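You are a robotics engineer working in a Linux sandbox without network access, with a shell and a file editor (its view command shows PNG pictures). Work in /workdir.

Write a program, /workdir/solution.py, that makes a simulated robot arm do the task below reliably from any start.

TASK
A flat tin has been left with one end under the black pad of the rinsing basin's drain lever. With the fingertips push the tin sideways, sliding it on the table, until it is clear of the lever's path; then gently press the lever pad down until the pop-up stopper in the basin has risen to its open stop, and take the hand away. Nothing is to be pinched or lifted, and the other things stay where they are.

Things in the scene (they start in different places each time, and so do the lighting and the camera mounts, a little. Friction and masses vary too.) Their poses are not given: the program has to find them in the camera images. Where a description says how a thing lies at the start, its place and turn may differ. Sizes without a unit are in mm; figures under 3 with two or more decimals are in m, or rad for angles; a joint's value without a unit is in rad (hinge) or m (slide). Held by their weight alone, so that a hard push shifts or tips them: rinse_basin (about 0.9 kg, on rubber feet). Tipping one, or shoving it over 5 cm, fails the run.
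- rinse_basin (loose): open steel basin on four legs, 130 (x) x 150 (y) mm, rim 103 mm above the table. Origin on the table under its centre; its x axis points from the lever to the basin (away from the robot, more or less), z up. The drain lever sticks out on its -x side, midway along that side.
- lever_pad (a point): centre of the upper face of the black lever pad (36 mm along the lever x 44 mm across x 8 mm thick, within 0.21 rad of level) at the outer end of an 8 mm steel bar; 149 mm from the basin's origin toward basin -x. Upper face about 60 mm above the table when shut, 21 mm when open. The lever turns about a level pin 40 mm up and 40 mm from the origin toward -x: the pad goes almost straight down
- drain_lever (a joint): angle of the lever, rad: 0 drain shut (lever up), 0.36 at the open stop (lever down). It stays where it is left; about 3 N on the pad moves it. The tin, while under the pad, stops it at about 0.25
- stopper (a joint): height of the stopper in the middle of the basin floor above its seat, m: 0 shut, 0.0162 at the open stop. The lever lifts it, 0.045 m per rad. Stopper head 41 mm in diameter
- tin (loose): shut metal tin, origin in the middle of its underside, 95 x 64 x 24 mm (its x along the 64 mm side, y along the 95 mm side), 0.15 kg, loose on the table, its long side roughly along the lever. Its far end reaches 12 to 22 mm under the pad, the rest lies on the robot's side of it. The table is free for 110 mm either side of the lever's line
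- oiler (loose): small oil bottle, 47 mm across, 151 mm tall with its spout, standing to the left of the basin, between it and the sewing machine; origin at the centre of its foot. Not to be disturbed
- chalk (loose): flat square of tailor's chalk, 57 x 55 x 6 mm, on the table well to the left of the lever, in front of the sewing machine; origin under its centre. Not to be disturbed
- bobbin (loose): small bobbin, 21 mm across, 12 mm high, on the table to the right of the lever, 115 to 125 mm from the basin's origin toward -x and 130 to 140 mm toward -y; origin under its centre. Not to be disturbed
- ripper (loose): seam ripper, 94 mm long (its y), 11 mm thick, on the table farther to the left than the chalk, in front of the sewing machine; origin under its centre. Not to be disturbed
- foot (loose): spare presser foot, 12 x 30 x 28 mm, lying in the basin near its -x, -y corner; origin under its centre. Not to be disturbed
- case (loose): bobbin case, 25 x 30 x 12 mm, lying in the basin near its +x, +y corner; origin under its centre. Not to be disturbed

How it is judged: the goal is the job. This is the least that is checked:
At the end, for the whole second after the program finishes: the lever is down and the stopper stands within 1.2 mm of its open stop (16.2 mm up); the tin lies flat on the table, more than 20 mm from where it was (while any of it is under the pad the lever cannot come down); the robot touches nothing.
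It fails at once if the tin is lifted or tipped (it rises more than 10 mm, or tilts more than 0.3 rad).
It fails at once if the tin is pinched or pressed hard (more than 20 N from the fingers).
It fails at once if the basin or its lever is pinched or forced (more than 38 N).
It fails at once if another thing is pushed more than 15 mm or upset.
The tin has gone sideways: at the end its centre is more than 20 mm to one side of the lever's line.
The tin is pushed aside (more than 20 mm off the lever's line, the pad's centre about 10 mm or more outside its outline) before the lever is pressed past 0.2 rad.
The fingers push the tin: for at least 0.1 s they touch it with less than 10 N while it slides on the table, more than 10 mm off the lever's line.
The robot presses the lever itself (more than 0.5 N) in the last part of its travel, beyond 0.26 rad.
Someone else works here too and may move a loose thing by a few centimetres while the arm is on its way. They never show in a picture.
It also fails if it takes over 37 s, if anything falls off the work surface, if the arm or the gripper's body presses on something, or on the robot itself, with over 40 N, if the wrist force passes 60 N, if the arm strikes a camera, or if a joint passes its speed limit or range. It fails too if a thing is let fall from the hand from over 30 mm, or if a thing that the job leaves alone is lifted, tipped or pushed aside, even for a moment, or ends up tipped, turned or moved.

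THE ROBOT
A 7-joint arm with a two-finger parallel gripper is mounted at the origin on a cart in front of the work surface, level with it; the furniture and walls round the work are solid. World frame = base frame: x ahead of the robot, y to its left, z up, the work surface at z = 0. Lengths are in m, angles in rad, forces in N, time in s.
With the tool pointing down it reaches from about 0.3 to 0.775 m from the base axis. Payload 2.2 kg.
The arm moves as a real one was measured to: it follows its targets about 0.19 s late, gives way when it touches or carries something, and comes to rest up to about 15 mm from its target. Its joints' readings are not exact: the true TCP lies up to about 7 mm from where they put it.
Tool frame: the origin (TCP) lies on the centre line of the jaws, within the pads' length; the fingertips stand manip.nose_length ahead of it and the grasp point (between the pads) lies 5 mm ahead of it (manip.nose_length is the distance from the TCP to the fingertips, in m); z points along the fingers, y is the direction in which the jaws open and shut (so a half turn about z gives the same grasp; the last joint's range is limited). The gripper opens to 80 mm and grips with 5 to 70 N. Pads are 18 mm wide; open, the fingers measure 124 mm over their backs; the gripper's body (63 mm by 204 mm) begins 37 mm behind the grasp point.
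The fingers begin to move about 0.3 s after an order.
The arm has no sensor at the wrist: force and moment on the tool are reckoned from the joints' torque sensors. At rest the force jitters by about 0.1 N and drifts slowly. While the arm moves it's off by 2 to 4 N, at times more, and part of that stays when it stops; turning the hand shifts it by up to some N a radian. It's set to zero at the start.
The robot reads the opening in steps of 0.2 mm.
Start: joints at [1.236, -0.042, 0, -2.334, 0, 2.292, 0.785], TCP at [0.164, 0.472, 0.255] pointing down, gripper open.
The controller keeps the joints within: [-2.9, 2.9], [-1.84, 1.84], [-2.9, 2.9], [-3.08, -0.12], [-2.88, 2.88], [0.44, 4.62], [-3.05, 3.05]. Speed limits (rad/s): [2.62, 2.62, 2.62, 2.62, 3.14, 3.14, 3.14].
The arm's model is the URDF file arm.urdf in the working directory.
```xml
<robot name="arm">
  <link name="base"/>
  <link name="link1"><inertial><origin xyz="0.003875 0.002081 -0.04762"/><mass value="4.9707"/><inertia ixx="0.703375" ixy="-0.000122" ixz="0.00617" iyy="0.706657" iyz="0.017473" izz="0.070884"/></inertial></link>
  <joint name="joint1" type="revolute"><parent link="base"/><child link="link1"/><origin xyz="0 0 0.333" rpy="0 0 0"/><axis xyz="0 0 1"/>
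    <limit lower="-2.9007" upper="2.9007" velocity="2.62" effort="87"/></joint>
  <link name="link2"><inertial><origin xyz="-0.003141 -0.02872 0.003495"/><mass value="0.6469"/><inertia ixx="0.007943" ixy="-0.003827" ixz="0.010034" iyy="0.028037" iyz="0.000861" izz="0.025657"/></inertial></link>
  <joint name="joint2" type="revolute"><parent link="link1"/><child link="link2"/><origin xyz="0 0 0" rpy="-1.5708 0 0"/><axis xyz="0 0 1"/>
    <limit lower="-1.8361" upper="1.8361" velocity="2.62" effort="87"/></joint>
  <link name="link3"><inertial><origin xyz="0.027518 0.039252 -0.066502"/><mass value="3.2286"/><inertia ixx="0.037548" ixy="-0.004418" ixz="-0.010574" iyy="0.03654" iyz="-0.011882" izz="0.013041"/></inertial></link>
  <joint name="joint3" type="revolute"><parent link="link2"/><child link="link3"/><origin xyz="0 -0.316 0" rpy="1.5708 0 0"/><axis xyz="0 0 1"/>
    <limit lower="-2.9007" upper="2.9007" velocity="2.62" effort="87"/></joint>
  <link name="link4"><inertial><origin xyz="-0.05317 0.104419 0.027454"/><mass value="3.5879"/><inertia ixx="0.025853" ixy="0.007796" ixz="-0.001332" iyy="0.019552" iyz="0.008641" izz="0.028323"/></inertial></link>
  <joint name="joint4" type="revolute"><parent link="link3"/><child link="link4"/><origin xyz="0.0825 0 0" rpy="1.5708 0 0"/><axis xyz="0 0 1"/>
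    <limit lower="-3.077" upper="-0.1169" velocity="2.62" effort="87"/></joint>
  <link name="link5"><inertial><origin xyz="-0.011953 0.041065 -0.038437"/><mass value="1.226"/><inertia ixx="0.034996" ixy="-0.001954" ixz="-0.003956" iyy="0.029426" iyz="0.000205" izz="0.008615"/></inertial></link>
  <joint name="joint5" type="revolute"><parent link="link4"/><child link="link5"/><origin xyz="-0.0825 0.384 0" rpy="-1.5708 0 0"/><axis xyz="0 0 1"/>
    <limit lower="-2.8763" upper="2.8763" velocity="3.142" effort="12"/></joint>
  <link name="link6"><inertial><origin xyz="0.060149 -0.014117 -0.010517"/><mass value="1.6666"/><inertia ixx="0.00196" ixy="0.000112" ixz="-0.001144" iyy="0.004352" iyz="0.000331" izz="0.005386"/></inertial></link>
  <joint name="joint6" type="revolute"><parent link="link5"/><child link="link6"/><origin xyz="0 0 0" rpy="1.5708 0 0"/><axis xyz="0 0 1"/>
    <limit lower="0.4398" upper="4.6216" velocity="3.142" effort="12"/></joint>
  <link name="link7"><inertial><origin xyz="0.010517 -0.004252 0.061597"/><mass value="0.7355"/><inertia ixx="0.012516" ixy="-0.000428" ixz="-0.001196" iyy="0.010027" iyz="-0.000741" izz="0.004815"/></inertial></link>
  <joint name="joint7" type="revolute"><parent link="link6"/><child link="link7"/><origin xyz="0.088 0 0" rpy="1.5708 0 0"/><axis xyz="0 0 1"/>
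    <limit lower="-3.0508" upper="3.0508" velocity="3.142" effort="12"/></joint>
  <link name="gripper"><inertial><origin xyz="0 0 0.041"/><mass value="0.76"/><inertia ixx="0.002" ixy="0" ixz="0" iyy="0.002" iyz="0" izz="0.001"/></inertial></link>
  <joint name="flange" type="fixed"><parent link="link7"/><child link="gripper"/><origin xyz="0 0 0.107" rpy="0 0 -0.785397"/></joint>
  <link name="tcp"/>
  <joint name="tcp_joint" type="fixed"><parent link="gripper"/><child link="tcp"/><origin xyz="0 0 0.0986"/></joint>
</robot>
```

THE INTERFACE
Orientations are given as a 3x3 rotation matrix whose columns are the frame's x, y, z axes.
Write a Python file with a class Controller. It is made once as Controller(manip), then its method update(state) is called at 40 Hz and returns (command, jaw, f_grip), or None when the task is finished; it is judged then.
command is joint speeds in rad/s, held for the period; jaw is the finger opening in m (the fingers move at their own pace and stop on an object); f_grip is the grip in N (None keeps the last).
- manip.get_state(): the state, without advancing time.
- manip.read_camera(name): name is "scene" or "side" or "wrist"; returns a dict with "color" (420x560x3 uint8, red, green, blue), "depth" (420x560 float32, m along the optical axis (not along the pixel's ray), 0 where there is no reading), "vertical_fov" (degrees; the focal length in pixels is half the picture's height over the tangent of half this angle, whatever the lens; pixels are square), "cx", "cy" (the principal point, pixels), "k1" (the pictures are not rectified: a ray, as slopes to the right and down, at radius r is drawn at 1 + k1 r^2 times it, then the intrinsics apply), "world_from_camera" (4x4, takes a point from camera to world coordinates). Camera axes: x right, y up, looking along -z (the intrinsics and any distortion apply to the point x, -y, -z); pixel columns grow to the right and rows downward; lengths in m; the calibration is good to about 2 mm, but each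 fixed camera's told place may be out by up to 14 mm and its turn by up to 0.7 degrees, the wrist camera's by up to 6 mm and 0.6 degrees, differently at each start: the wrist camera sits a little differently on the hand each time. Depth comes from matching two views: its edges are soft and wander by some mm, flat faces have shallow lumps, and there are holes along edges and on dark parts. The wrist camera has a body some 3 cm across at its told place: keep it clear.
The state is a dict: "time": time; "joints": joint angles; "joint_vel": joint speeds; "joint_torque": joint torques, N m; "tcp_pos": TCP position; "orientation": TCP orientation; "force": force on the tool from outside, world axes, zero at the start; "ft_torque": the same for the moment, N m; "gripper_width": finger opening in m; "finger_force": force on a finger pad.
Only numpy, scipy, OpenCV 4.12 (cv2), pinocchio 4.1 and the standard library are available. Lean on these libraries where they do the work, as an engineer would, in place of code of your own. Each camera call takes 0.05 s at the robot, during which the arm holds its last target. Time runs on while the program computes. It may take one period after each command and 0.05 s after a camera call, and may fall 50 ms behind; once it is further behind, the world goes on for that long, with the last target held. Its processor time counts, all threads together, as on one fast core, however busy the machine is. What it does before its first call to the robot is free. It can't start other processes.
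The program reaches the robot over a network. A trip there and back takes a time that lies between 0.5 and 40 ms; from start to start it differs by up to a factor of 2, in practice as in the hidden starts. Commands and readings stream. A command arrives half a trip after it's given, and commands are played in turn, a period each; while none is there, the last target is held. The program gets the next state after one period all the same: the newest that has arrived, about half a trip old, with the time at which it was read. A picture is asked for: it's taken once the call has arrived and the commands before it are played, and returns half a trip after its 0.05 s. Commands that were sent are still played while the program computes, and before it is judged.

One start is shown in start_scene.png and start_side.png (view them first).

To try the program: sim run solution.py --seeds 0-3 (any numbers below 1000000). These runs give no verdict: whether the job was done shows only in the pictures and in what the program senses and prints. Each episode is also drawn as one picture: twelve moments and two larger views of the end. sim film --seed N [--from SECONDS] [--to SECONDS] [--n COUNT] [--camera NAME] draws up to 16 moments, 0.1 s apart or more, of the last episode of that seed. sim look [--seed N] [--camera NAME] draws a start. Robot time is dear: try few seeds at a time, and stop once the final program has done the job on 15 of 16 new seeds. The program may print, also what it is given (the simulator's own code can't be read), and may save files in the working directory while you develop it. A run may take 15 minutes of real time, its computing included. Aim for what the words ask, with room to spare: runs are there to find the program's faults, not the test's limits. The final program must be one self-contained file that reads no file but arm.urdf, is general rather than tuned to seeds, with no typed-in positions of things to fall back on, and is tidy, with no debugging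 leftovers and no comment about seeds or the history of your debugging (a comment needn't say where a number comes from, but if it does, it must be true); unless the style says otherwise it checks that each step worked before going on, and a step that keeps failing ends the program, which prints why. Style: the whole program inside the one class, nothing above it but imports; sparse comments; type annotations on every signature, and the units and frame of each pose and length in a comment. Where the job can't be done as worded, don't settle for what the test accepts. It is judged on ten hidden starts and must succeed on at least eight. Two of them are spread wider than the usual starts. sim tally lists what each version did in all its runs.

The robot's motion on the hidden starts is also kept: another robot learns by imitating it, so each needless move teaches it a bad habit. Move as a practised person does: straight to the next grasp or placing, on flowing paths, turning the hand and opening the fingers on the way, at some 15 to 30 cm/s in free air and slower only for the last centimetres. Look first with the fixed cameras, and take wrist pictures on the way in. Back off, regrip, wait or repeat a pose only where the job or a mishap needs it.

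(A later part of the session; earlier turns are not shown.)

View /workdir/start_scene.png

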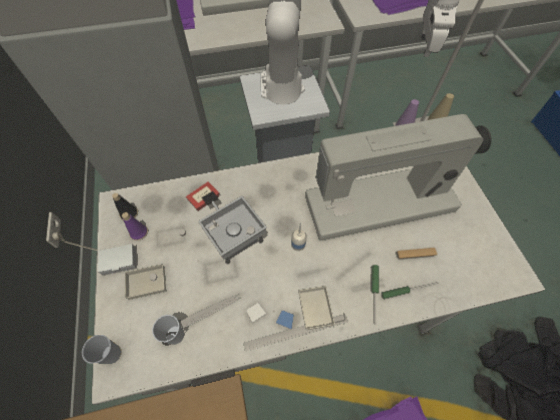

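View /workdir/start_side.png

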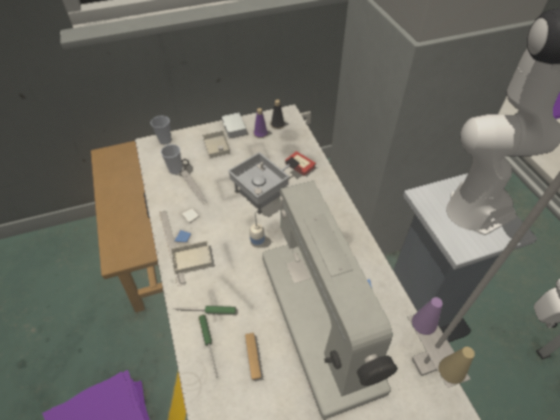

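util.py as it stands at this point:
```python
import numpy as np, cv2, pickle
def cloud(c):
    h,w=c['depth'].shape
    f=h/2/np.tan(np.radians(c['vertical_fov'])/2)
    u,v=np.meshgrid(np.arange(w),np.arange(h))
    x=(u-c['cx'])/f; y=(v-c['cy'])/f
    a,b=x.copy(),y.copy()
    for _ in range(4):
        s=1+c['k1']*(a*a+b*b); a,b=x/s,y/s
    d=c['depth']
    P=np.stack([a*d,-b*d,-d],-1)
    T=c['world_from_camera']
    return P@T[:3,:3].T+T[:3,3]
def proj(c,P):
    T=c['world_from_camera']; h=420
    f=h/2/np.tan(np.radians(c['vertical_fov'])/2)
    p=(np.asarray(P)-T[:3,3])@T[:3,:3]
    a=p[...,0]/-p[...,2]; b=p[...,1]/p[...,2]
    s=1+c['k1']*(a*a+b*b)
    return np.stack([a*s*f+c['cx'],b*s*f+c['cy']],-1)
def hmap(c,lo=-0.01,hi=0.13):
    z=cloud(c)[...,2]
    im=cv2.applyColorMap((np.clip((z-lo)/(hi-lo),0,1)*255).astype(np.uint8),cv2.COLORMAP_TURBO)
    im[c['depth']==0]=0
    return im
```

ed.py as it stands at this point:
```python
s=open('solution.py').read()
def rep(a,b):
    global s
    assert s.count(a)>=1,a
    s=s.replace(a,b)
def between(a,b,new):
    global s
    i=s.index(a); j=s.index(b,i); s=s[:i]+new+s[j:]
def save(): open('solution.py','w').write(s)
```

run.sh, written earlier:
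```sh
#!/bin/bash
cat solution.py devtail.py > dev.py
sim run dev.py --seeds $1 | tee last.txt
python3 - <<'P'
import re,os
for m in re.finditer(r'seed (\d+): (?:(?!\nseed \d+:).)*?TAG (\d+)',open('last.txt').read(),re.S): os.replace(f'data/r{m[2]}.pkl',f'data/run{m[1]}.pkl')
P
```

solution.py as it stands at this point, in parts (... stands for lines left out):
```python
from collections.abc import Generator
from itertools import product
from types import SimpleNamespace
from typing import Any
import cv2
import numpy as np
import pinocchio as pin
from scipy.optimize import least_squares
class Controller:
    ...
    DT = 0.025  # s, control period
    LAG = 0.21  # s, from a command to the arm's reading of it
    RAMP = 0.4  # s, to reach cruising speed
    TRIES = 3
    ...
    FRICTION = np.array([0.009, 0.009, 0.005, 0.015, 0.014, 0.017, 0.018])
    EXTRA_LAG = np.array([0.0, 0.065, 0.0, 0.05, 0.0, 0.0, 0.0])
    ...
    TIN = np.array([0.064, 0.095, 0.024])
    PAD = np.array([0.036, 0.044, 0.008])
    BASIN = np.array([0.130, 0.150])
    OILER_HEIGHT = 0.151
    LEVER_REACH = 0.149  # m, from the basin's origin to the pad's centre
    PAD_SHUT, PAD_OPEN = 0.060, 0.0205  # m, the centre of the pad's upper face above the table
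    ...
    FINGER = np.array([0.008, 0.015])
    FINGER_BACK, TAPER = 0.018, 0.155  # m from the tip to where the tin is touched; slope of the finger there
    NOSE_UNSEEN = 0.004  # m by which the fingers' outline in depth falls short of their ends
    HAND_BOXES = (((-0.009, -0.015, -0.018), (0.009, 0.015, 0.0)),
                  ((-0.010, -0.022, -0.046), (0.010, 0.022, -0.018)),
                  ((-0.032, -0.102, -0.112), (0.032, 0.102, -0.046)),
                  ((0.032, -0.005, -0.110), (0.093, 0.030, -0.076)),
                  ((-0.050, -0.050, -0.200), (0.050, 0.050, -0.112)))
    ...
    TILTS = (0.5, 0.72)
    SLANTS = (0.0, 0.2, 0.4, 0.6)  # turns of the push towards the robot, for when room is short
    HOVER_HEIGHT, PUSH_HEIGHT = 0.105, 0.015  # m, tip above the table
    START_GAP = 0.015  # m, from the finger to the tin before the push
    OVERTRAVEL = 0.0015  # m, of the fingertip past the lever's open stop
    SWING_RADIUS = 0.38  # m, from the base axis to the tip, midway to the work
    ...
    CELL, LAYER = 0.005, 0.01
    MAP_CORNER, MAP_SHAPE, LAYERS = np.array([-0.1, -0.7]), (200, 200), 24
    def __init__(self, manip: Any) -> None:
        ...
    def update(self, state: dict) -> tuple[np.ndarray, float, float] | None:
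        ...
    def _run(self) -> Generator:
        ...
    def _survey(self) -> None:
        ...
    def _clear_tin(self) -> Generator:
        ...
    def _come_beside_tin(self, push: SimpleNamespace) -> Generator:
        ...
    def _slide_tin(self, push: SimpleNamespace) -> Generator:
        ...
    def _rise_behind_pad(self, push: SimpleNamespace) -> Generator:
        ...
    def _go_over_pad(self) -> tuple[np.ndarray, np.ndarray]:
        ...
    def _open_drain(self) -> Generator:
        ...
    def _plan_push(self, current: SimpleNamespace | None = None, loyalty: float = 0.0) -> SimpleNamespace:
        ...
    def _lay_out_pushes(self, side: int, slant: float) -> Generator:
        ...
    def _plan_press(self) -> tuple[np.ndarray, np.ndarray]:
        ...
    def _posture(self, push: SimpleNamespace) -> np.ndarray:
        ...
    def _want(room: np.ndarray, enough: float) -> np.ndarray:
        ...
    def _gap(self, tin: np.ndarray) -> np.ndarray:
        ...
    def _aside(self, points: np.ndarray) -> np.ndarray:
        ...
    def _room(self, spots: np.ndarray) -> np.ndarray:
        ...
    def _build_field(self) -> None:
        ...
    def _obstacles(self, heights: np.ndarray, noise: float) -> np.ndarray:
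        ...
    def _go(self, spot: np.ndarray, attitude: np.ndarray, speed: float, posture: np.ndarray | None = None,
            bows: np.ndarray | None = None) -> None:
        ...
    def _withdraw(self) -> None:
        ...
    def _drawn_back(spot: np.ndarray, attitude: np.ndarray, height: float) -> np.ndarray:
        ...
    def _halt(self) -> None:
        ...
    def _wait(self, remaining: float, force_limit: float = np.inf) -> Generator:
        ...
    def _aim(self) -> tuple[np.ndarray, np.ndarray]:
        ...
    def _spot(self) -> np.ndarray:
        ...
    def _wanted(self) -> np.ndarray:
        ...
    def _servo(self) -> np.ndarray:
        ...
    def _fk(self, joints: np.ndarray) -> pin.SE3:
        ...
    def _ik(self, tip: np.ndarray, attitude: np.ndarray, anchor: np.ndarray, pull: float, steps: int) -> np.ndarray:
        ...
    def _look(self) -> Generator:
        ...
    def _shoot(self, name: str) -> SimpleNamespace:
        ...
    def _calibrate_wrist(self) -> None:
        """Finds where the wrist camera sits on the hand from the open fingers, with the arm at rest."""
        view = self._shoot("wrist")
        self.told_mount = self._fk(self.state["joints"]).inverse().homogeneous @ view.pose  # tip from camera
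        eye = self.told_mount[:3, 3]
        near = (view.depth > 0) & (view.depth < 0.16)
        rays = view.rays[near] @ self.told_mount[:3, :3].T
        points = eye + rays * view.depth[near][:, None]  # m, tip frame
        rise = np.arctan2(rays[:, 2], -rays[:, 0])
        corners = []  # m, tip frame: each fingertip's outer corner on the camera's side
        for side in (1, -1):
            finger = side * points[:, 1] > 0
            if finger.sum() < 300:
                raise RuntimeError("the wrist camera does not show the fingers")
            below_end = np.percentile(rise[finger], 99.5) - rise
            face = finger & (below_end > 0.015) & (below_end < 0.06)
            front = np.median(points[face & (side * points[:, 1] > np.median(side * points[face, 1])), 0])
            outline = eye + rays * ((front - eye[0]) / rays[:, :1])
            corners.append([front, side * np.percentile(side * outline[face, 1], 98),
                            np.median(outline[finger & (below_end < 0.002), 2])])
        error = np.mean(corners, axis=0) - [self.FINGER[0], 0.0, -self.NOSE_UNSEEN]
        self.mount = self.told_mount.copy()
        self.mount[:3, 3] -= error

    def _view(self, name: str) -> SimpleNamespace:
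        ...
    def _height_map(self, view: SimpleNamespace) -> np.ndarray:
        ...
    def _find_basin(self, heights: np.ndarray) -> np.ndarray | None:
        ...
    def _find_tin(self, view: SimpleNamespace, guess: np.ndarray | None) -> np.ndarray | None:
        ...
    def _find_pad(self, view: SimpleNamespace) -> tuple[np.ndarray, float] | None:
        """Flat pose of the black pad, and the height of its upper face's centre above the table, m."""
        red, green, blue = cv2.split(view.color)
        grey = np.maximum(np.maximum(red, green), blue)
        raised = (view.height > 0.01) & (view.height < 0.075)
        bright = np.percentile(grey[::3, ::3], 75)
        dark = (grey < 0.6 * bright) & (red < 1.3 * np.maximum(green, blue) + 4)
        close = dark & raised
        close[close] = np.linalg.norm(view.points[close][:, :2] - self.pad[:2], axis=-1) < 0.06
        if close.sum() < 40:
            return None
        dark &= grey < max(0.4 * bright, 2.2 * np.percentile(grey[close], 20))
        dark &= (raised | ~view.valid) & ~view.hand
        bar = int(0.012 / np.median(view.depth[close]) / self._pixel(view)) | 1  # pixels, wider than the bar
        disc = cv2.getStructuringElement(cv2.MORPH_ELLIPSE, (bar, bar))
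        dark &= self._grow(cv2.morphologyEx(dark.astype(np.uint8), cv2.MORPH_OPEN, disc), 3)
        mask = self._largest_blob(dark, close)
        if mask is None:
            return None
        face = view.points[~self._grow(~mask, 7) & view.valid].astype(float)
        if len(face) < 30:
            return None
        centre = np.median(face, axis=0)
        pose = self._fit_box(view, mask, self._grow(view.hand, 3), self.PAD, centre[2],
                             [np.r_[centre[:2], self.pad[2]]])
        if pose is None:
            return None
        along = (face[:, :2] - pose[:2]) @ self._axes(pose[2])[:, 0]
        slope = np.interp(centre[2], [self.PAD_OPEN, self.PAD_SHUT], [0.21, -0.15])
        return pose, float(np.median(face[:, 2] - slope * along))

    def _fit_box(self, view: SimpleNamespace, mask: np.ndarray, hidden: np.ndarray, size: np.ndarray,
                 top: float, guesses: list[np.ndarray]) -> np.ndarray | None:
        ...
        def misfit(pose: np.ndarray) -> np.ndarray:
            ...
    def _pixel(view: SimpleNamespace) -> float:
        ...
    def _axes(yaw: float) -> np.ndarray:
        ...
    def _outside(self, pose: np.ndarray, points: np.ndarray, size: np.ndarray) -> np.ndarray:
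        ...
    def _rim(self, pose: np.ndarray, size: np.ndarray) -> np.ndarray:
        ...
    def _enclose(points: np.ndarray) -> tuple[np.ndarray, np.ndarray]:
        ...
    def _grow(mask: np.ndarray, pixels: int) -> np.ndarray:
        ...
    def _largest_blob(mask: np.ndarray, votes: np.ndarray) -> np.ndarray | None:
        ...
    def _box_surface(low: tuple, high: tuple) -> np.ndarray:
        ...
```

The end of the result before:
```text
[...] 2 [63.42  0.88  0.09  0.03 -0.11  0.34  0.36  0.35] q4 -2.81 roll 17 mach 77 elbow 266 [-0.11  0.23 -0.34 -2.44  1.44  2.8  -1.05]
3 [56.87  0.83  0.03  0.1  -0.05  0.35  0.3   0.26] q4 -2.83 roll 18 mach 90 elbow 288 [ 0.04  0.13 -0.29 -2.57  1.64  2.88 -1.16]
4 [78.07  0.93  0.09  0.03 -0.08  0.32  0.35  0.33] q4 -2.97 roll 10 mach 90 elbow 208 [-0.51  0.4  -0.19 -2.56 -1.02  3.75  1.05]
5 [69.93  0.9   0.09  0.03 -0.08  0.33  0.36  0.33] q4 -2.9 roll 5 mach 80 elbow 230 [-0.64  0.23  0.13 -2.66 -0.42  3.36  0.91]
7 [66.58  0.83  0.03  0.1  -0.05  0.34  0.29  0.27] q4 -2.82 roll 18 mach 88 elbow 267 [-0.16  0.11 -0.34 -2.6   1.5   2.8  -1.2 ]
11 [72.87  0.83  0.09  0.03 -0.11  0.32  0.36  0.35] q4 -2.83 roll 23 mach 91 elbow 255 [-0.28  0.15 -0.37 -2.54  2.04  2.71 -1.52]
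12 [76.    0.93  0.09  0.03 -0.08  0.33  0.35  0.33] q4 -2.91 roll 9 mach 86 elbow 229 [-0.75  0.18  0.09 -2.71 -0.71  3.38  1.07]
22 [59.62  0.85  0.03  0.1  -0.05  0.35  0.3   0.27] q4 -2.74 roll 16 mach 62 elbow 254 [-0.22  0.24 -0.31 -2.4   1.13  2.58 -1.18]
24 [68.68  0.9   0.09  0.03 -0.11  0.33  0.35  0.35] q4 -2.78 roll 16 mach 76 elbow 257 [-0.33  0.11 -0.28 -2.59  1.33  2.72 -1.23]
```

```bash
cd /workdir; cat > dis.py <<'E'
from util import *
import solution
np.set_printoptions(precision=0,suppress=True,linewidth=200)
class M:
    nose_length=0.0136
    def read_camera(s,n): return next(s.it)[2]
class C(solution.Controller):
    def _want(s,r,e): s.w[e]=r; return super()._want(r,e)
R=pickle.load(open(f'data/run5.pkl','rb')); m=M(); m.it=iter(R['pics']); c=C(m); c.w={}; c.state=st=R['log'][0]
c.tip=st['tip']; c.goal=np.r_[c.tip,st['joints']]; c._survey()
for k in range(3): list(c._look())
c.tip=R['log'][135]['tip']; t0=c.tin.copy(); p0=c._plan_push()
for dx in(-.04,-.02,0,.02,.03,.04):
  for dy in(-.04,0,.04):
    c.tin=t0+np.r_[c._axes(c.pad[2])@[dx,dy],0]; p=c._plan_push(p0,.12)
    print(dx,dy,p.kind,'%.2f'%p.cost,p.fits,np.array([np.linalg.norm(p.end-p.start),c._gap(p.outcome),c._aside(p.outcome)])*1e3)
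E
python3 dis.py
cp devtail.py devtail0.py; cat >> devtail.py <<'E'
def _rc(s,n):
    r=s.m.read_camera(n); k=len(s.pics)
    if 1<=k<UNTIL: r=dict(r); T=np.array(r['world_from_camera']); T[:2,3]+=SH; r['world_from_camera']=T
    s.pics.append((s.c.state['time'],n,r)); return r
_Rec.read_camera=_rc
E
cp devtail.py dt1.py
echo "UNTIL=4;SH=[0.015,-0.037]" >> devtail.py; ./run.sh 8 | grep -v "step "; cp dt1.py devtail.py;  echo "UNTIL=3;SH=[-0.025,0.025]" >> devtail.py; ./run.sh 9 | grep -v "step "; cp devtail0.py devtail.py
```

```text
seed 8: ran (12.34 s)
  peaks (forces smoothed over 0.04 s; joint_speed as a share of its limit): {'wrist_N': 6.6, 'joint_speed': 0.26}
  printed:
    Done: the tin is aside and the lever is down.
    TAG 16808198 cal [-0.2 -2.9 -2.2]
    0.00 scene pad [ 482.6 -305.1    8.8] tin [ 435.3 -316.2    2.8]
    0.00 plan (1, 0.0, 0.5) cost 0.061 [ 438.2 -235.5   15. ] [ 443.  -332.4   15. ] exp [ 439.3 -398.1    2.8]
    2.77 look 0 0 at [420.6 -57.8 144.4] table 0.8 pad [ 482.6 -305.1    8.8] h 60.0 tin [ 435.3 -316.2    2.8] gap -3.8 aside -3.8
    3.38 look 1 1 at [ 404.9 -211.3  110.4] table 1.1 pad [ 472.  -312.5    7.5] h 55.3 tin [ 424.6 -323.2    2.7] gap -3.5 aside -4.5
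    3.76 look 1 1 at [ 406.1 -234.8   73. ] table 1.1 pad [ 456.6 -274.7    9.6] h 55.2 tin [ 409.3 -284.6    2.5] gap -4.2 aside -1.8
    3.76 HALT [-1.5  6.6 -2.5]
    4.28 look 1 1 at [ 402.2 -246.3   71.4] table 1.2 pad [ 456.4 -275.1    9.4] h 55.3 tin [ 409.  -285.     2.5] gap -4.2 aside -2.1
    4.76 look 1 1 at [ 384.3 -216.9   94.1] table 1.1 pad [ 456.4 -274.3    9.3] h 55.2 tin [ 409.  -284.1    2.6] gap -4.1 aside -2.1
    5.13 look 1 1 at [ 393.1 -196.5   78.7] table 0.9 pad [ 457.  -274.5   10.8] h 55.2 tin [ 409.7 -285.2    2.6] gap -4.5 aside -1.6
    5.36 slide (1, 0.0, 0.5) cost 0.025 from [ 409.7 -285.2    2.6] exp [ 413.6 -371.1    2.6] gap 20.2
    7.93 look 1 1 at [ 408.2 -291.2   89.1] table 1.1 pad [ 456.7 -275.8    9.2] h 55.2 tin [ 407.4 -368.3    1.4] gap 17.7 aside -83.5
    9.71 withdraw from [ 462.7 -276.1   24.4] F [-5.9  6.8  3. ] trim [ 2.9 -4.7 -1.4]
    10.72 look 1 1 at [ 432.8 -276.1  103.9] table 1.5 pad [ 460.5 -277.2   10.6] h 21.6 tin [ 405.6 -369.2    1.6] gap 16.4 aside -80.4
seed 8 drawn, picture: /workdir/pics/film_25_8.png
1 run
seed 9: ran (12.57 s)
  peaks (forces smoothed over 0.04 s; joint_speed as a share of its limit): {'wrist_N': 6.29, 'joint_speed': 0.36}
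  printed:
    Done: the tin is aside and the lever is down.
    TAG 16828043 cal [ 0.6  1.7 -1.5]
    0.00 scene pad [ 444.7 -378.6   -3.6] tin [ 397.  -372.3   -8.4]
    0.00 plan (1, 0.0, 0.5) cost 0.064 [ 415.5 -293.6   15. ] [ 400.3 -397.5   15. ] exp [ 383.9 -461.3   -8.4]
    2.92 look 0 0 at [ 423.6 -102.5  142.1] table 1.3 pad [ 444.7 -378.6   -3.6] h 60.0 tin [ 397.  -372.3   -8.4] gap -3.4 aside 3.4
    3.53 look 0 1 at [ 387.5 -259.2  110. ] table 1.8 pad [ 459.7 -393.6   -3.6] h 60.0 tin [ 436.4 -406.8   -9.8] gap -8.0 aside -14.6
    3.53 plan (1, 0.2, 0.72) cost 0.255 [ 466.8 -331.4   15. ] [ 443.8 -417.4   15. ] exp [ 413.4 -477.   -14.6]
    3.53 HALT [-2.3 -1.6  0. ]
    4.06 look 1 1 at [ 390.4 -277.4   98.6] table 1.9 pad [ 481.  -407.2    0.4] h 56.2 tin [ 437.8 -399.1  -10.2] gap -7.8 aside 8.4
    4.06 plan (1, 0.4, 0.5) cost 0.046 [ 475.4 -326.3   15. ] [ 438.3 -416.    15. ] exp [ 397.4 -469.9  -22.5]
    5.11 look 1 1 at [ 441.2 -306.3  101.5] table 2.5 pad [ 480.3 -407.5   -1.2] h 56.4 tin [ 436.8 -398.9  -10.1] gap -7.5 aside 7.7
    5.48 look 1 1 at [ 455.5 -310.1   68.3] table 2.9 pad [ 480.8 -408.    -2. ] h 56.3 tin [ 437.4 -399.7  -10. ] gap -7.6 aside 6.8
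    5.71 slide (1, 0.4, 0.5) cost 0.048 from [ 437.4 -399.7  -10. ] exp [ 396.1 -460.5  -23.8] gap 17.4
    8.08 look 1 1 at [ 436.3 -391.3   89.3] table 2.8 pad [ 479.4 -408.1   -2.5] h 56.4 tin [ 391.7 -454.5  -29.6] gap 17.5 aside -50.2
    9.88 withdraw from [ 485.9 -408.9   26.4] F [-4.9 -1.8  2.7] trim [ 2.5 -1.  -2.7]
    10.93 look 1 1 at [ 433.5 -398.4  104.8] table 1.8 pad [ 480.2 -407.3   -1.8] h 21.6 tin [ 391.2 -452.9  -29.9] gap 19.0 aside -48.4
seed 9 drawn, picture: /workdir/pics/film_26_9.png
1 run
Traceback (most recent call last):
  File "/workdir/dis.py", line 2, in <module>
    import solution
  File "/workdir/solution.py", line 8, in <module>
    import pinocchio as pin
  File "/workdir/dis.py", line 7, in <module>
    class C(solution.Controller):
            ^^^^^^^^^^^^^^^^^^^
AttributeError: module 'solution' has no attribute 'Controller' (consider renaming '/workdir/solution.py' if it has the same name as a library you intended to import)
```

```bash
cd /workdir; mv dis.py moved.py; rm -rf __pycache__; sed -i 's/axis=-1) < 0.06$/axis=-1) < 0.08/' solution.py; python3 moved.py; cat solution.py | sed -n 1,330p
```

```text
-0.04 -0.04 (1, 0.0, 0.5) 0.02 True [ 45.  36. -70.]
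-0.04 0 (1, 0.0, 0.5) 0.02 True [ 73.  42. -57.]
-0.04 0.04 (1, 0.0, 0.5) 0.03 True [113.  50. -56.]
-0.02 -0.04 (1, 0.0, 0.5) 0.02 True [ 49.  17. -74.]
-0.02 0 (1, 0.0, 0.5) 0.02 True [ 73.  22. -57.]
-0.02 0.04 (1, 0.0, 0.5) 0.03 True [113.  30. -56.]
0 -0.04 (1, 0.0, 0.5) 0.10 True [ 61.  19. -85.]
0 0 (1, 0.0, 0.5) 0.02 True [101.  20. -85.]
0 0.04 (1, 0.0, 0.5) 0.03 True [137.  18. -80.]
0.02 -0.04 (-1, 0.0, 0.72) 0.14 True [145.  19.  89.]
0.02 0 (1, 0.0, 0.5) 0.18 True [105.  20. -88.]
0.02 0.04 (1, 0.0, 0.5) 0.12 True [141.  18. -84.]
0.03 -0.04 (-1, 0.6, 0.5) 0.23 True [161.  49.  51.]
0.03 0 (-1, 0.0, 0.72) 0.23 True [105.  19.  89.]
0.03 0.04 (1, 0.0, 0.72) 0.12 True [145.  19. -88.]
0.04 -0.04 (-1, 0.6, 0.72) 0.31 True [161.  39.  51.]
0.04 0 (1, 0.0, 0.5) 0.45 False [109.  20. -92.]
0.04 0.04 (1, 0.6, 0.72) 0.17 True [149.  28. -56.]
from collections.abc import Generator
from itertools import product
from types import SimpleNamespace
from typing import Any

import cv2
import numpy as np
import pinocchio as pin
from scipy.optimize import least_squares


class Controller:
    """Slides the tin from under the drain lever with shut fingers, then presses the lever down.

    Lengths are in m, angles in rad, times in s, forces in N. Positions are in the base frame
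    unless a comment says otherwise. A flat pose is (x, y, yaw) on the table, in the base frame.
    The tip is the point midway between the fingertips; the tip frame has the tool's axes.
    A spot is a place for the tip: (x, y) in the base frame and its height above the table.
    """

    DT = 0.025  # s, control period
    LAG = 0.21  # s, from a command to the arm's reading of it
    RAMP = 0.4  # s, to reach cruising speed
    TRIES = 3

    # How far each joint trails its target through friction, rad, and its lag beyond LAG, s.
    FRICTION = np.array([0.009, 0.009, 0.005, 0.015, 0.014, 0.017, 0.018])
    EXTRA_LAG = np.array([0.0, 0.065, 0.0, 0.05, 0.0, 0.0, 0.0])

    # Sizes, m, along each thing's own x, y (and z).
    TIN = np.array([0.064, 0.095, 0.024])
    PAD = np.array([0.036, 0.044, 0.008])
    BASIN = np.array([0.130, 0.150])
    OILER_HEIGHT = 0.151
    LEVER_REACH = 0.149  # m, from the basin's origin to the pad's centre
    PAD_SHUT, PAD_OPEN = 0.060, 0.0205  # m, the centre of the pad's upper face above the table

    # The hand, m, tip frame: half sizes (x, y) of the shut fingertips, then the lower and
    # upper corners of boxes round the fingertips, the fingers, the body, the camera and the wrist.
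    FINGER = np.array([0.008, 0.015])
    FINGER_BACK, TAPER = 0.018, 0.155  # m from the tip to where the tin is touched; slope of the finger there
    NOSE_UNSEEN = 0.004  # m by which the fingers' outline in depth falls short of their ends
    HAND_BOXES = (((-0.009, -0.015, -0.018), (0.009, 0.015, 0.0)),
                  ((-0.010, -0.022, -0.046), (0.010, 0.022, -0.018)),
                  ((-0.032, -0.102, -0.112), (0.032, 0.102, -0.046)),
                  ((0.032, -0.005, -0.110), (0.093, 0.030, -0.076)),
                  ((-0.050, -0.050, -0.200), (0.050, 0.050, -0.112)))

    # The hand leans back so that its body passes behind the pad and its camera clears the basin.
    TILTS = (0.5, 0.72)
    SLANTS = (0.0, 0.2, 0.4, 0.6)  # turns of the push towards the robot, for when room is short
    HOVER_HEIGHT, PUSH_HEIGHT = 0.105, 0.015  # m, tip above the table
    START_GAP = 0.015  # m, from the finger to the tin before the push
    OVERTRAVEL = 0.0015  # m, of the fingertip past the lever's open stop
    SWING_RADIUS = 0.38  # m, from the base axis to the tip, midway to the work

    # The obstacle map: cell size, layer thickness and lower corner (x, y), m, base frame.
    CELL, LAYER = 0.005, 0.01
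    MAP_CORNER, MAP_SHAPE, LAYERS = np.array([-0.1, -0.7]), (200, 200), 24

    def __init__(self, manip: Any) -> None:
        cv2.setNumThreads(1)
        self.model = pin.buildModelFromUrdf("arm.urdf")
        tcp = self.model.frames[self.model.getFrameId("tcp")]
        nose = pin.SE3(np.eye(3), np.array([0.0, 0.0, manip.nose_length]))
        self.tip_frame = self.model.addFrame(
            pin.Frame("tip", tcp.parentJoint, tcp.placement * nose, pin.FrameType.OP_FRAME))
        self.data = self.model.createData()
        self.manip = manip
        self.hand_points = np.vstack([self._box_surface(*box) for box in self.HAND_BOXES])
        self.unit_rim = np.array([xy for xy in product(range(-8, 9), repeat=2) if 8 in np.abs(xy)]) / 16
        self.cell_centres = self.MAP_CORNER + (np.dstack(np.indices(self.MAP_SHAPE)) + 0.5) * self.CELL
        self.rays: dict[str, np.ndarray] = {}
        self.table = 0.0  # m, the table's z as the arm's readings put it
        self.clock = 0.0  # s of commands sent
        self.strokes: list[SimpleNamespace] = []
        self.history: list[np.ndarray] = []  # time and wanted tip position of recent commands
        self.trim = np.zeros(3)  # m, added to the tip's target against friction and sag
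        self.slack = np.zeros(7)  # rad, added to the joints' targets against friction
        self.lead = np.zeros(7)  # rad, added to them against their extra lag
        self.force = np.zeros(3)  # N, on the tool, smoothed
        self.pad_seen = False  # by the wrist camera
        self.script = self._run()

    def update(self, state: dict) -> tuple[np.ndarray, float, float] | None:
        self.state = state
        self.tip = state["tcp_pos"] + state["orientation"][:, 2] * self.manip.nose_length
        self.force += 0.4 * (state["force"] - self.force)
        try:
            next(self.script)
        except StopIteration:
            return None
        return self._servo(), 0.0, 10.0

    # The job. Each yield lets one control period pass.

    def _run(self) -> Generator:
        self.joints = self.state["joints"].copy()  # where the joints are wanted
        self.target = self.joints.copy()  # where the commands sent so far put their targets
        self.goal = np.r_[self.tip, self.joints]  # where the strokes end: tip position, posture
        try:
            self._survey()
            yield from self._clear_tin()
            yield from self._open_drain()
            print("Done: the tin is aside and the lever is down.")
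        except RuntimeError as reason:
            print(f"Stopped: {reason}.")
            self._halt()
            if self._spot()[2] < self.HOVER_HEIGHT:
                self._withdraw()
        yield from self._wait(-self.LAG)

    def _survey(self) -> None:
        self._calibrate_wrist()
        for _ in range(self.TRIES):
            view = self._view("scene")
            self.heights = self._height_map(view)
            basin = self._find_basin(self.heights)
            if basin is None:
                continue
            self.pad = basin - np.r_[self.LEVER_REACH * self._axes(basin[2])[:, 0], 0.0]
            self.pad_height = self.PAD_SHUT
            self.tin = self._find_tin(view, None)
            if self.tin is not None:
                break
        else:
            raise RuntimeError("the scene camera does not show the basin and the tin")
        level = self.cell_centres[np.abs(self.heights) < 0.01].astype(np.float32)
        self.table_outline = cv2.convexHull(level)
        self.heights = self._obstacles(self.heights, 0.008)
        self._build_field()

    def _clear_tin(self) -> Generator:
        push = self._plan_push()
        middle = (self.tip + push.hover) / 2
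        outward = middle[:2] * (self.SWING_RADIUS / np.linalg.norm(middle[:2]) - 1)
        bows = np.array([[0.0, 0.0, 0.06], [*outward * 2, 0.0]])  # high at first, wide of the base only later
        self._go(push.hover, push.attitude, 0.26, self._posture(push), bows)
        for _ in range(self.TRIES + 1):
            push = yield from self._come_beside_tin(push)
            if push.ready:
                yield from self._slide_tin(push)
            yield from self._rise_behind_pad(push)
            if push.ready:
                self._go_over_pad()
                yield from self._wait(0.55)
                seen = yield from self._look()
                if seen.tin and self.pad_seen and self._gap(self.tin) > 0.004 and abs(self._aside(self.tin)) > 0.028:
                    return
            yield from self._wait(0.2)
            push = self._plan_push(push, 0.03)
            yield
            self._go(push.hover, push.attitude, 0.2, self._posture(push))
        raise RuntimeError("the tin would not come clear of the lever")

    def _come_beside_tin(self, push: SimpleNamespace) -> Generator:
        """Lowers the fingers beside the tin, looking on the way. Returns the push as last planned."""
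        yield from self._wait(0.75)
        yield from self._look()
        earlier, push = push, self._plan_push(push, 0.03)
        yield
        self._go(push.hover, push.attitude, 0.25, None if push.kind == earlier.kind else self._posture(push))
        yield from self._wait(self.RAMP)
        if self.state["gripper_width"] > 0.005:
            raise RuntimeError("the fingers did not shut")
        self._go(push.start, push.attitude, 0.15)
        for remaining, largest_shift in ((0.87, 0.04), (0.53, 0.012)):  # s, m
            yield from self._wait(remaining)
            seen = yield from self._look()
            earlier, push = push, self._plan_push(push, 0.12)
            if not push.fits:
                raise RuntimeError("there is no room for the hand beside the tin")
            if push.kind != earlier.kind or np.linalg.norm(push.start - earlier.start) > largest_shift:
                self._halt()
                return push
            self._go(push.start, push.attitude, 0.2)
        if not seen.tin:
            self._halt()
            return push
        push.ready = yield from self._wait(0.27, force_limit=8.0)
        return push

    def _slide_tin(self, push: SimpleNamespace) -> Generator:
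        self._go(push.end, push.attitude, 0.08)
        if not (yield from self._wait(0.1, force_limit=5.0)):
            # Let go of a jammed tin before rising, or the finger would lift it.
            self._go(self._spot() - 0.015 * np.r_[push.along, 0.0], push.attitude, 0.1)
            yield from self._wait(-self.LAG)
        self.tin = push.outcome

    def _rise_behind_pad(self, push: SimpleNamespace) -> Generator:
        """Draws the fingers off the tin and up past the pad's outer edge."""
        spot, attitude = self._aim()
        if push.ready:
            lever = self._axes(self.pad[2])[:, 0]
            under = (spot[:2] - self.pad[:2]) @ lever + self.PAD[0] / 2 + self.FINGER[0]
            spot[:2] -= 0.009 * push.along + 2 * max(under + 0.006, 0.0) * lever
            self._go(spot, attitude, 0.15)
        self._go(self._drawn_back(spot, attitude, self.PAD_SHUT + 0.028), attitude, 0.18)
        yield from self._wait(0.35)

    def _go_over_pad(self) -> tuple[np.ndarray, np.ndarray]:
        attitude, contact = self._plan_press()
        self._go(contact + [0.0, 0.0, self.pad_height + 0.016], attitude, 0.15)
        return attitude, contact

    def _open_drain(self) -> Generator:
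        overtravel = self.OVERTRAVEL
        for _ in range(self.TRIES):
            attitude, contact = self._go_over_pad()
            yield from self._wait(0.3)
            # The basin rocks at some 5 N on the pad, so the press ends by depth and not by force.
            bottom = contact + [0.0, 0.0, self.PAD_OPEN - overtravel]
            self._go(bottom, attitude, 0.045)
            if (yield from self._wait(0.0, force_limit=12.0)):
                deadline = self.clock + 0.5
                while self.clock < deadline and self._spot()[2] > bottom[2] + self.OVERTRAVEL + 0.0003:
                    yield
            self._withdraw()
            yield from self._wait(0.0)
            if (yield from self._look()).pad:
                if self.pad_height < self.PAD_OPEN + 0.0025:
                    return
                overtravel += 0.0015
        raise RuntimeError("the lever could not be seen to stay down at its stop")

    # Planning

    def _plan_push(self, current: SimpleNamespace | None = None, loyalty: float = 0.0) -> SimpleNamespace:
        """The side, slant and tilt with the most room; another must beat the current one by `loyalty`."""
        pushes = [push for side, slant in product((1, -1), self.SLANTS) for push in self._lay_out_pushes(side, slant)]
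        costs = [push.cost + (not push.fits) - loyalty * bool(current and push.kind == current.kind)
                 for push in pushes]
        return pushes[int(np.argmin(costs))]

    def _lay_out_pushes(self, side: int, slant: float) -> Generator:
        """Pushes at the tin's centre from the lever's left (side 1) or right (side -1), one for each tilt."""
        skew = (self.tin[2] - self.pad[2] + np.pi / 4) % (np.pi / 2) - np.pi / 4
        heading = self.pad[2] - side * max(slant, -side * skew)
        forward, left = self._axes(heading).T
        along = -side * left
        reach = (self.TIN[:2] / 2 / np.maximum(np.abs(along @ self._axes(self.tin[2])), 1e-6)).min()
        contact = self.tin[:2] - reach * along

        # As it slides, the tin swings about the contact until it lies flush against the finger.
        swing = heading - self.pad[2] - skew
        travels = np.arange(0.03, 0.15, 0.004)
        turns = swing * np.minimum(travels / 0.08, 1.0)
        centres = contact + np.outer(travels + reach * np.cos(turns), along) + np.outer(side * reach * np.sin(turns), forward)
        outcomes = np.c_[centres, self.tin[2] + turns]
        rims = self._rim(outcomes, self.TIN)
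        tin_room = np.minimum.accumulate(self._room(np.dstack([rims, np.zeros(rims.shape[:2])])))
        edge_room = np.array([cv2.pointPolygonTest(self.table_outline, tuple(centre), True) for centre in centres])
        costs = (self._want(self._gap(outcomes), 0.018) + self._want(-side * self._aside(centres) - 0.025, 0.03)
                 + self._want(tin_room, 0.022) + self._want(edge_room, 0.055) + 0.1 * travels + 0.05 * slant)
        best = int(np.argmin(costs))

        for tilt in self.TILTS:
            # The leaning finger bears behind its tip, and its taper skews the line of contact.
            attitude = pin.rpy.rpyToMatrix(np.pi, -tilt, heading - side * self.TAPER * np.tan(tilt))
            touch = contact - self.FINGER_BACK * along + (0.002 + 0.009 * np.tan(tilt)) * forward
            start = np.r_[touch - self.START_GAP * along, self.PUSH_HEIGHT]
            end = np.r_[touch + travels[best] * along, self.PUSH_HEIGHT]
            hover = self._drawn_back(start, attitude, self.HOVER_HEIGHT)
            spots = np.vstack([np.linspace(hover, start, 4), (start + end) / 2, end])
            hand = (spots[:, None] + self.hand_points @ attitude.T).reshape(-1, 3)
            beside = np.maximum(self._outside(self.pad, hand[:, :2], self.PAD), 0.0)
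            over = np.abs(hand[:, 2] - self.pad_height + self.PAD[2] / 2) - self.PAD[2]
            pad_room = np.hypot(beside, np.maximum(over, 0.0)).min()
            hand_room = self._room(hand)
            cost = (costs[best] + self._want(hand_room, 0.035) + 2 * self._want(pad_room, 0.011)
                    + 0.03 * tilt + 0.05 * np.linalg.norm(hover - self._spot()))
            yield SimpleNamespace(kind=(side, slant, tilt), attitude=attitude, along=along, hover=hover,
                                  start=start, end=end, outcome=outcomes[best], cost=cost,
                                  fits=pad_room > 0.002 and hand_room > -0.005, ready=False)

    def _plan_press(self) -> tuple[np.ndarray, np.ndarray]:
        """The hand's attitude, and the tip's spot for touching the pad's centre were it at table height."""
        _, pitch, heading = pin.rpy.matrixToRpy(self._aim()[1])
        options = []
        for turn, tilt in product((0.0, 0.25, -0.25), (-pitch, self.TILTS[1])):
            attitude = pin.rpy.rpyToMatrix(np.pi, -tilt, heading + turn)
            askew = 0.2 * self.FINGER[1] * abs(np.sin(heading + turn - self.pad[2]))  # a corner meets the slope
            contact = np.r_[self.pad[:2], askew] + self.FINGER[0] * attitude[:, 0]
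            room = self._room(contact + [0.0, 0.0, self.PAD_OPEN] + self.hand_points @ attitude.T)
            options.append((self._want(room, 0.025) + 0.05 * (abs(turn) + abs(tilt + pitch)), attitude, contact))
        return options[int(np.argmin([option[0] for option in options]))][1:]

    def _posture(self, push: SimpleNamespace) -> np.ndarray:
        """Joint angles at the hover spot from which the rest takes little motion, the arm clear."""
        press = np.r_[self.pad[:2], self.PAD_OPEN]
        spots = [push.hover, push.start, push.end, press + [0, 0, 0.06], press]
        bearing, heading = np.arctan2(push.start[1], push.start[0]), pin.rpy.matrixToRpy(push.attitude)[2]
        options = []
        for swivel, roll, bend in ((0, 0, 3.5), (0, 1.2, 2.7), (-0.3, 1.2, 2.7), (0, -1.2, 2.7),
                                   (0, 1.2, 3.6), (0, -1.2, 3.6)):
            seed = np.array([bearing - swivel, 0.6, swivel, -2.3, roll, bend, np.pi / 4 + bearing - heading - roll])
            path = [self._ik((push.start + push.end) / 2, push.attitude, seed, 0.008, 10)]
            cost = 0.0
            for spot in spots:
                path.append(self._ik(spot, push.attitude, path[-1], 0.008, 5))
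                twist = np.linalg.norm(pin.log3(self._fk(path[-1]).rotation @ push.attitude.T))
                elbow = self.data.oMi[4].translation + np.outer([0.05, -0.05], self.data.oMi[4].rotation[:, 2])
                wrist = np.array([self.data.oMi[joint].translation for joint in (5, 7)])
                cost = max(cost, 20 * twist + 40 * max(0.13 - self._room(np.vstack([elbow, wrist])), 0.0))
            cost += np.linalg.norm(np.diff(path[1:], axis=0), axis=1).sum()
            options.append((cost + 0.4 * np.linalg.norm(path[1] - self.goal[3:]), path[1]))
        return options[int(np.argmin([option[0] for option in options]))][1]

    @staticmethod
    def _want(room: np.ndarray, enough: float) -> np.ndarray:
        """The cost of having less room than enough, both in m."""
        return 0.2 * np.maximum(1 - room / enough, 0.0) ** 2

    def _gap(self, tin: np.ndarray) -> np.ndarray:
        """Distance, m, seen from above, from the pad to a tin at each of the flat poses."""
        return self._outside(self.pad, self._rim(tin, self.TIN), self.PAD).min(axis=-1)

    def _aside(self, points: np.ndarray) -> np.ndarray:
        """How far, m, points (x, y) lie to the left of the lever's line."""
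        return (points[..., :2] - self.pad[:2]) @ self._axes(self.pad[2])[:, 1]

    def _room(self, spots: np.ndarray) -> np.ndarray:
        """Least level distance, m, from each set of spots to an obstacle; negative inside one."""
        cells = np.clip((spots[..., :2] - self.MAP_CORNER) / self.CELL, 0, self.MAP_SHAPE[0] - 1).astype(int)
        layers = np.clip(spots[..., 2] / self.LAYER - 0.5, 0, self.LAYERS - 1).astype(int)
        return self.field[layers, cells[..., 0], cells[..., 1]].min(axis=-1)

    def _build_field(self) -> None:
        solid = (self.heights > self.LAYER * np.arange(self.LAYERS)[:, None, None]).astype(np.uint8)
```

```bash
cd /workdir; python3 - <<'E'
from ed import *
between("    # The hand, m, tip frame:","    HAND_BOXES =",'''    # The hand, m, tip frame.
    FINGER = np.array([0.008, 0.015])  # half sizes (x, y) of the shut fingertips
    FINGER_BACK = 0.018  # y of the finger's back at the height of the tin's lid
    TAPER = 0.155  # slope of the finger's back
    NOSE_UNSEEN = 0.004  # how far the fingers' outline in a depth picture falls short of their ends
    # Lower and upper corners of boxes round the fingertips, fingers, body, camera and wrist.
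''')
between("    TILTS = ","    SLANTS",'''    # Each stance is a tilt, rad, and how far behind the tin's centre the finger bears, m.
    STANCES = ((0.5, 0.0), (0.72, 0.0), (0.72, 0.012))
''')
rep("# turns of the push towards","# rad, turns of the push towards")
rep("The side, slant and tilt with","The side, slant and stance with")
rep("one for each tilt.","one for each stance.")
rep("for tilt in self.TILTS:","for tilt, setback in self.STANCES:")
rep("(0.002 + 0.009 * np.tan(tilt)) * forward","(0.002 + 0.009 * np.tan(tilt) - setback) * forward")
rep("+ 0.03 * tilt + 0.05","+ 0.03 * tilt + 6 * setback + 0.05")
rep("kind=(side, slant, tilt), attitude=attitude, along=along, hover=hover,\n                                  start=start,","kind=(side, slant, tilt, setback), attitude=attitude, along=along,\n                                  hover=hover, start=start,")
rep("(-pitch, self.TILTS[1])","(-pitch, self.STANCES[-1][0])")
rep("        centres = contact + np.outer(travels + reach * np.cos(turns), along) + np.outer(side * reach * np.sin(turns), forward)\n","        centres = contact + np.c_[travels + reach * np.cos(turns), side * reach * np.sin(turns)] @ [along, forward]\n")
rep("""        self.table = 0.0  #""","""        self.tin: np.ndarray | None = None  # flat pose
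        self.pad: np.ndarray | None = None  # flat pose, x along the lever towards the basin
        self.pad_height = self.PAD_SHUT  # m above the table
        self.pad_seen = False  # by the wrist camera
        self.heights = np.zeros(self.MAP_SHAPE)  # m above the table, of the obstacle in each cell
        self.table = 0.0  #""")
rep("        self.pad_seen = False  # by the wrist camera\n        self.script","        self.script")
rep("            self.pad_height = self.PAD_SHUT\n            self.tin","            self.tin")
rep("self.manip.nose_length\n        self.force","self.manip.nose_length  # m, base frame\n        self.force")
rep("            if self._spot()[2] < self.HOVER_HEIGHT:\n                self._withdraw()\n","            self._withdraw()\n")
rep("        self.table_outline = cv2.convexHull(level)\n","        self.table_outline = cv2.convexHull(level)  # m, (x, y) in the base frame\n")
rep("""    def _build_field(self) -> None:
""","""    def _build_field(self) -> None:
        \"\"\"Signed level distance, m, to the nearest obstacle, for each layer and cell.\"\"\"
""")
rep("  # tip from camera","  # tip frame from camera")
rep("""        self.mount = self.told_mount.copy()
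""","""        self.mount = self.told_mount.copy()  # tip frame from camera, corrected
""")
rep("""                seen = yield from self._look()
                if seen.tin and self.pad_seen and self._gap(self.tin) > 0.004 and abs(self._aside(self.tin)) > 0.028:
""","""                seen = yield from self._look()
                clear = self._gap(self.tin) > 0.004 and abs(self._aside(self.tin)) > 0.028
                if seen.tin and self.pad_seen and clear:
""")
rep("""    def _go_over_pad(self) -> tuple[np.ndarray, np.ndarray]:
""","""    def _go_over_pad(self) -> tuple[np.ndarray, np.ndarray]:
        \"\"\"Heads for just above the pad. Returns the press as planned.\"\"\"
""")
save()
E
python3 moved.py | tail -6; awk 'length>120' solution.py; for s in 10 20 30 25; do ./run.sh $s; done | grep -v "step "; python3 clr.py 10 20 30 25 24 8 9; sim tally | tail -2
```

```text
0.03 -0.04 (-1, 0.0, 0.72, 0.012) 0.19 True [145.  19.  89.]
0.03 0 (-1, 0.0, 0.72, 0.012) 0.17 True [105.  19.  89.]
0.03 0.04 (1, 0.0, 0.72, 0.012) 0.12 True [145.  19. -88.]
0.04 -0.04 (-1, 0.0, 0.72, 0.012) 0.30 True [145.  19.  89.]
0.04 0 (-1, 0.0, 0.72, 0.012) 0.23 True [105.  19.  89.]
0.04 0.04 (1, 0.6, 0.72, 0.0) 0.17 True [149.  28. -56.]
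seed 10: ran (11.06 s)
  peaks (forces smoothed over 0.04 s; joint_speed as a share of its limit): {'wrist_N': 6.57, 'joint_speed': 0.42}
  printed:
    Done: the tin is aside and the lever is down.
    TAG 16889810 cal [-2.9 -3.8  2.1]
    0.00 scene pad [ 596.8 -236.5    6.1] tin [ 543.2 -244.7    6.2]
    0.00 plan (1, 0.0, 0.5, 0.0) cost 0.060 [ 541.5 -163.9   15. ] [ 552.2 -264.4   15. ] exp [ 552.2 -330.2    6.1]
    2.67 look 0 1 at [442.9 -14.6 143. ] table 1.8 pad [ 605.7 -247.4    6.1] h 60.0 tin [ 552.1 -255.6    6.4] gap 4.1 aside -2.4
    3.28 look 1 1 at [ 505.8 -160.3  113. ] table 1.5 pad [ 600.2 -249.5   11.4] h 57.5 tin [ 548.9 -254.4    7.2] gap 0.2 aside 5.3
    3.66 look 1 1 at [ 521.8 -174.    72.9] table 1.6 pad [ 599.8 -249.6   11.7] h 57.5 tin [ 548.4 -253.7    7.3] gap -0.1 aside 6.3
    3.88 slide (1, 0.0, 0.5, 0.0) cost 0.026 from [ 548.4 -253.7    7.3] exp [ 560.4 -347.     7.3] gap 19.6
    6.58 look 1 1 at [ 548.8 -270.8   89.3] table 1.7 pad [ 598.7 -252.4    8.1] h 57.6 tin [ 557.8 -343.7    6.6] gap 15.7 aside -84.6
    8.43 withdraw from [ 606.4 -252.9   24.5] F [-1.5  1.1  6.6] trim [ 1.4 -0.9 -5.5]
    9.43 look 1 1 at [ 571.3 -256.6   99.8] table 1.8 pad [ 601.4 -252.2    8.9] h 21.6 tin [ 556.6 -345.1    6.7] gap 16.3 aside -84.8
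seed 10 drawn, picture: /workdir/pics/film_27_10.png
1 run
seed 20: ran (11.43 s)
  peaks (forces smoothed over 0.04 s; joint_speed as a share of its limit): {'wrist_N': 4.69, 'joint_speed': 0.31}
  printed:
    Done: the tin is aside and the lever is down.
    TAG 16904180 cal [ 1.8 -0.1 -3.1]
    0.00 scene pad [ 456.7 -308.6  -11.4] tin [ 400.1 -308.9   -7.1]
    0.00 plan (1, 0.0, 0.5, 0.0) cost 0.068 [ 422.9 -231.2   15. ] [ 404.5 -322.4   15. ] exp [ 381.3 -384.5  -11.3]
    2.70 look 0 0 at [414.  -33.  145.4] table 1.7 pad [ 456.7 -308.6  -11.4] h 60.0 tin [ 400.1 -308.9   -7.1] gap 4.6 aside -11.5
    3.31 look 1 1 at [ 397.  -193.7  111.2] table 1.5 pad [ 462.7 -306.6   -7.7] h 58.1 tin [ 409.2 -310.1   -6.3] gap 2.3 aside -10.6
    3.68 look 1 1 at [ 399.3 -225.2   74.2] table 1.5 pad [ 462.1 -305.5   -5.7] h 58.1 tin [ 409.  -307.6   -6.2] gap 2.5 aside -7.4
    3.91 slide (1, 0.0, 0.5, 0.0) cost 0.025 from [ 409.  -307.6   -6.2] exp [ 400.1 -389.1   -6.2] gap 20.0
    6.46 look 1 1 at [ 404.6 -315.    88.2] table 0.8 pad [ 458.8 -306.5  -11.7] h 58.2 tin [ 393.2 -383.8   -8.4] gap 17.7 aside -89.0
    8.81 withdraw from [ 465.5 -310.6   24.7] F [ 4.4 -0.2  6.1] trim [-5.9 -2.3 -7.2]
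    9.81 look 1 1 at [ 424.6 -304.8   98.6] table 0.7 pad [ 460.9 -307.3   -9.5] h 21.6 tin [ 392.1 -384.7   -8.4] gap 17.6 aside -87.7
seed 20 drawn, picture: /workdir/pics/film_28_20.png
1 run
seed 30: ran (11.47 s)
  peaks (forces smoothed over 0.04 s; joint_speed as a share of its limit): {'wrist_N': 6.68, 'joint_speed': 0.26}
  printed:
    Done: the tin is aside and the lever is down.
    TAG 16919771 cal [-2.9  0.   1.7]
    0.00 scene pad [ 489.2 -373.8   26.6] tin [ 441.3 -385.6   28.9]
    0.00 plan (1, 0.0, 0.5, 0.0) cost 0.067 [ 411.4 -310.5   15. ] [ 462.  -411.6   15. ] exp [ 483.4 -474.1   26.6]
    3.08 look 0 0 at [ 429.5 -151.5  138.4] table 1.1 pad [ 489.2 -373.8   26.6] h 60.0 tin [ 441.3 -385.6   28.9] gap -3.0 aside 10.9
    3.68 look 1 1 at [ 384.4 -301.5  109.8] table 1.3 pad [ 483.2 -396.5   31.7] h 60.3 tin [ 439.8 -410.1   29.5] gap -6.0 aside 11.3
    4.06 look 1 1 at [ 383.  -323.8   72.8] table 1.3 pad [ 482.7 -389.7   31.7] h 59.6 tin [ 439.9 -403.1   30.7] gap -6.5 aside 11.0
    4.28 slide (1, 0.0, 0.5, 0.0) cost 0.027 from [ 439.9 -403.1   30.7] exp [ 489.9 -487.4   30.7] gap 17.7
    6.96 look 1 1 at [ 443.2 -424.5   86.8] table 1.6 pad [ 481.  -391.7   25.4] h 59.8 tin [ 484.1 -483.7   29.7] gap 12.7 aside -84.4
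    8.83 withdraw from [ 488.1 -390.1   24.3] F [-4.3 -0.5  4.9] trim [ 3.9  4.  -4.2]
    9.83 look 1 1 at [ 456.  -403.7  102.1] table 1.7 pad [ 482.8 -391.6   28.1] h 21.7 tin [ 483.8 -485.3   29.8] gap 12.7 aside -83.1
seed 30 drawn, picture: /workdir/pics/film_29_30.png
1 run
seed 25: ran (11.21 s)
  peaks (forces smoothed over 0.04 s; joint_speed as a share of its limit): {'wrist_N': 5.59, 'joint_speed': 0.25}
  printed:
    Done: the tin is aside and the lever is down.
    TAG 16934607 cal [-2.1 -4.  -1.1]
    0.00 scene pad [ 448.3 -256.8  -12.2] tin [ 399.8 -226.9  -18.4]
    0.00 plan (-1, 0.0, 0.5, 0.0) cost 0.062 [ 389.5 -307.3   15. ] [ 407.4 -224.3   15. ] exp [ 410.1 -157.8  -13. ]
    2.98 look 0 1 at [ 417.2 -118.7  141.1] table 0.5 pad [ 459.7 -262.8  -12.2] h 60.0 tin [ 411.2 -233.   -18.6] gap 3.2 aside 18.9
    3.58 look 1 1 at [ 373.8 -285.3  109.9] table 0.9 pad [ 457.  -252.9  -13. ] h 61.3 tin [ 409.6 -230.1  -18.6] gap 0.4 aside 11.5
    3.96 look 1 1 at [ 375.7 -302.2   72.9] table 1.0 pad [ 456.1 -252.5  -15.8] h 61.2 tin [ 409.3 -226.9  -19.1] gap 1.3 aside 11.9
    4.18 slide (-1, 0.0, 0.5, 0.0) cost 0.025 from [ 409.3 -226.9  -19.1] exp [ 427.9 -151.2  -15.8] gap 20.3
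    6.68 look 1 1 at [ 413.8 -229.9   96.8] table 1.1 pad [ 457.5 -252.8  -12.6] h 61.2 tin [ 429.1 -151.6  -15.2] gap 21.7 aside 92.6
    8.58 withdraw from [ 465.7 -253.9   24.6] F [-4.8  0.5  6.2] trim [ 1.3  0.5 -3.2]
    9.58 look 1 1 at [ 431.4 -248.2  102.6] table 1.5 pad [ 460.  -253.7  -11.9] h 21.9 tin [ 427.  -150.9  -15.5] gap 22.3 aside 93.7
seed 25 drawn, picture: /workdir/pics/film_30_25.png
1 run
10 hand {'pole': 65, 'machine': 30, 'pillar': 295} joint centres {'pole': 174, 'machine': 178, 'pillar': 110} q4min -2.91 zmin 15.4 vmax 0.31 path 1.27 qpath 12.5
20 hand {'pole': 73, 'machine': 98, 'pillar': 142} joint centres {'pole': 184, 'machine': 224, 'pillar': 116} q4min -2.94 zmin 15.1 vmax 0.32 path 1.27 qpath 12.8
30 hand {'pole': 64, 'machine': 65, 'pillar': 124} joint centres {'pole': 149, 'machine': 173, 'pillar': 171} q4min -2.75 zmin 13.7 vmax 0.32 path 1.41 qpath 11.6
25 hand {'pole': 66, 'machine': 85, 'pillar': 115} joint centres {'pole': 152, 'machine': 205, 'pillar': 166} q4min -2.84 zmin 11.0 vmax 0.35 path 1.36 qpath 13.5
24 hand {'pole': 21, 'machine': 103, 'pillar': 95} joint centres {'pole': 111, 'machine': 199, 'pillar': 131} q4min -2.83 zmin 13.7 vmax 0.30 path 1.39 qpath 12.1
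8 hand {'pole': 59, 'machine': 91, 'pillar': 148} joint centres {'pole': 146, 'machine': 220, 'pillar': 195} q4min -2.85 zmin 14.1 vmax 0.30 path 1.42 qpath 14.4
9 hand {'pole': 65, 'machine': 89, 'pillar': 137} joint centres {'pole': 151, 'machine': 221, 'pillar': 189} q4min -2.86 zmin 13.7 vmax 0.32 path 1.41 qpath 14.7
version 10, dev.py: 4 runs, on seeds 10,20,25,30; peak wrist force 7 N, highest fall 0 mm, largest shift of a thing to be left alone 0 mm
The program as it stands hasn't run.
```

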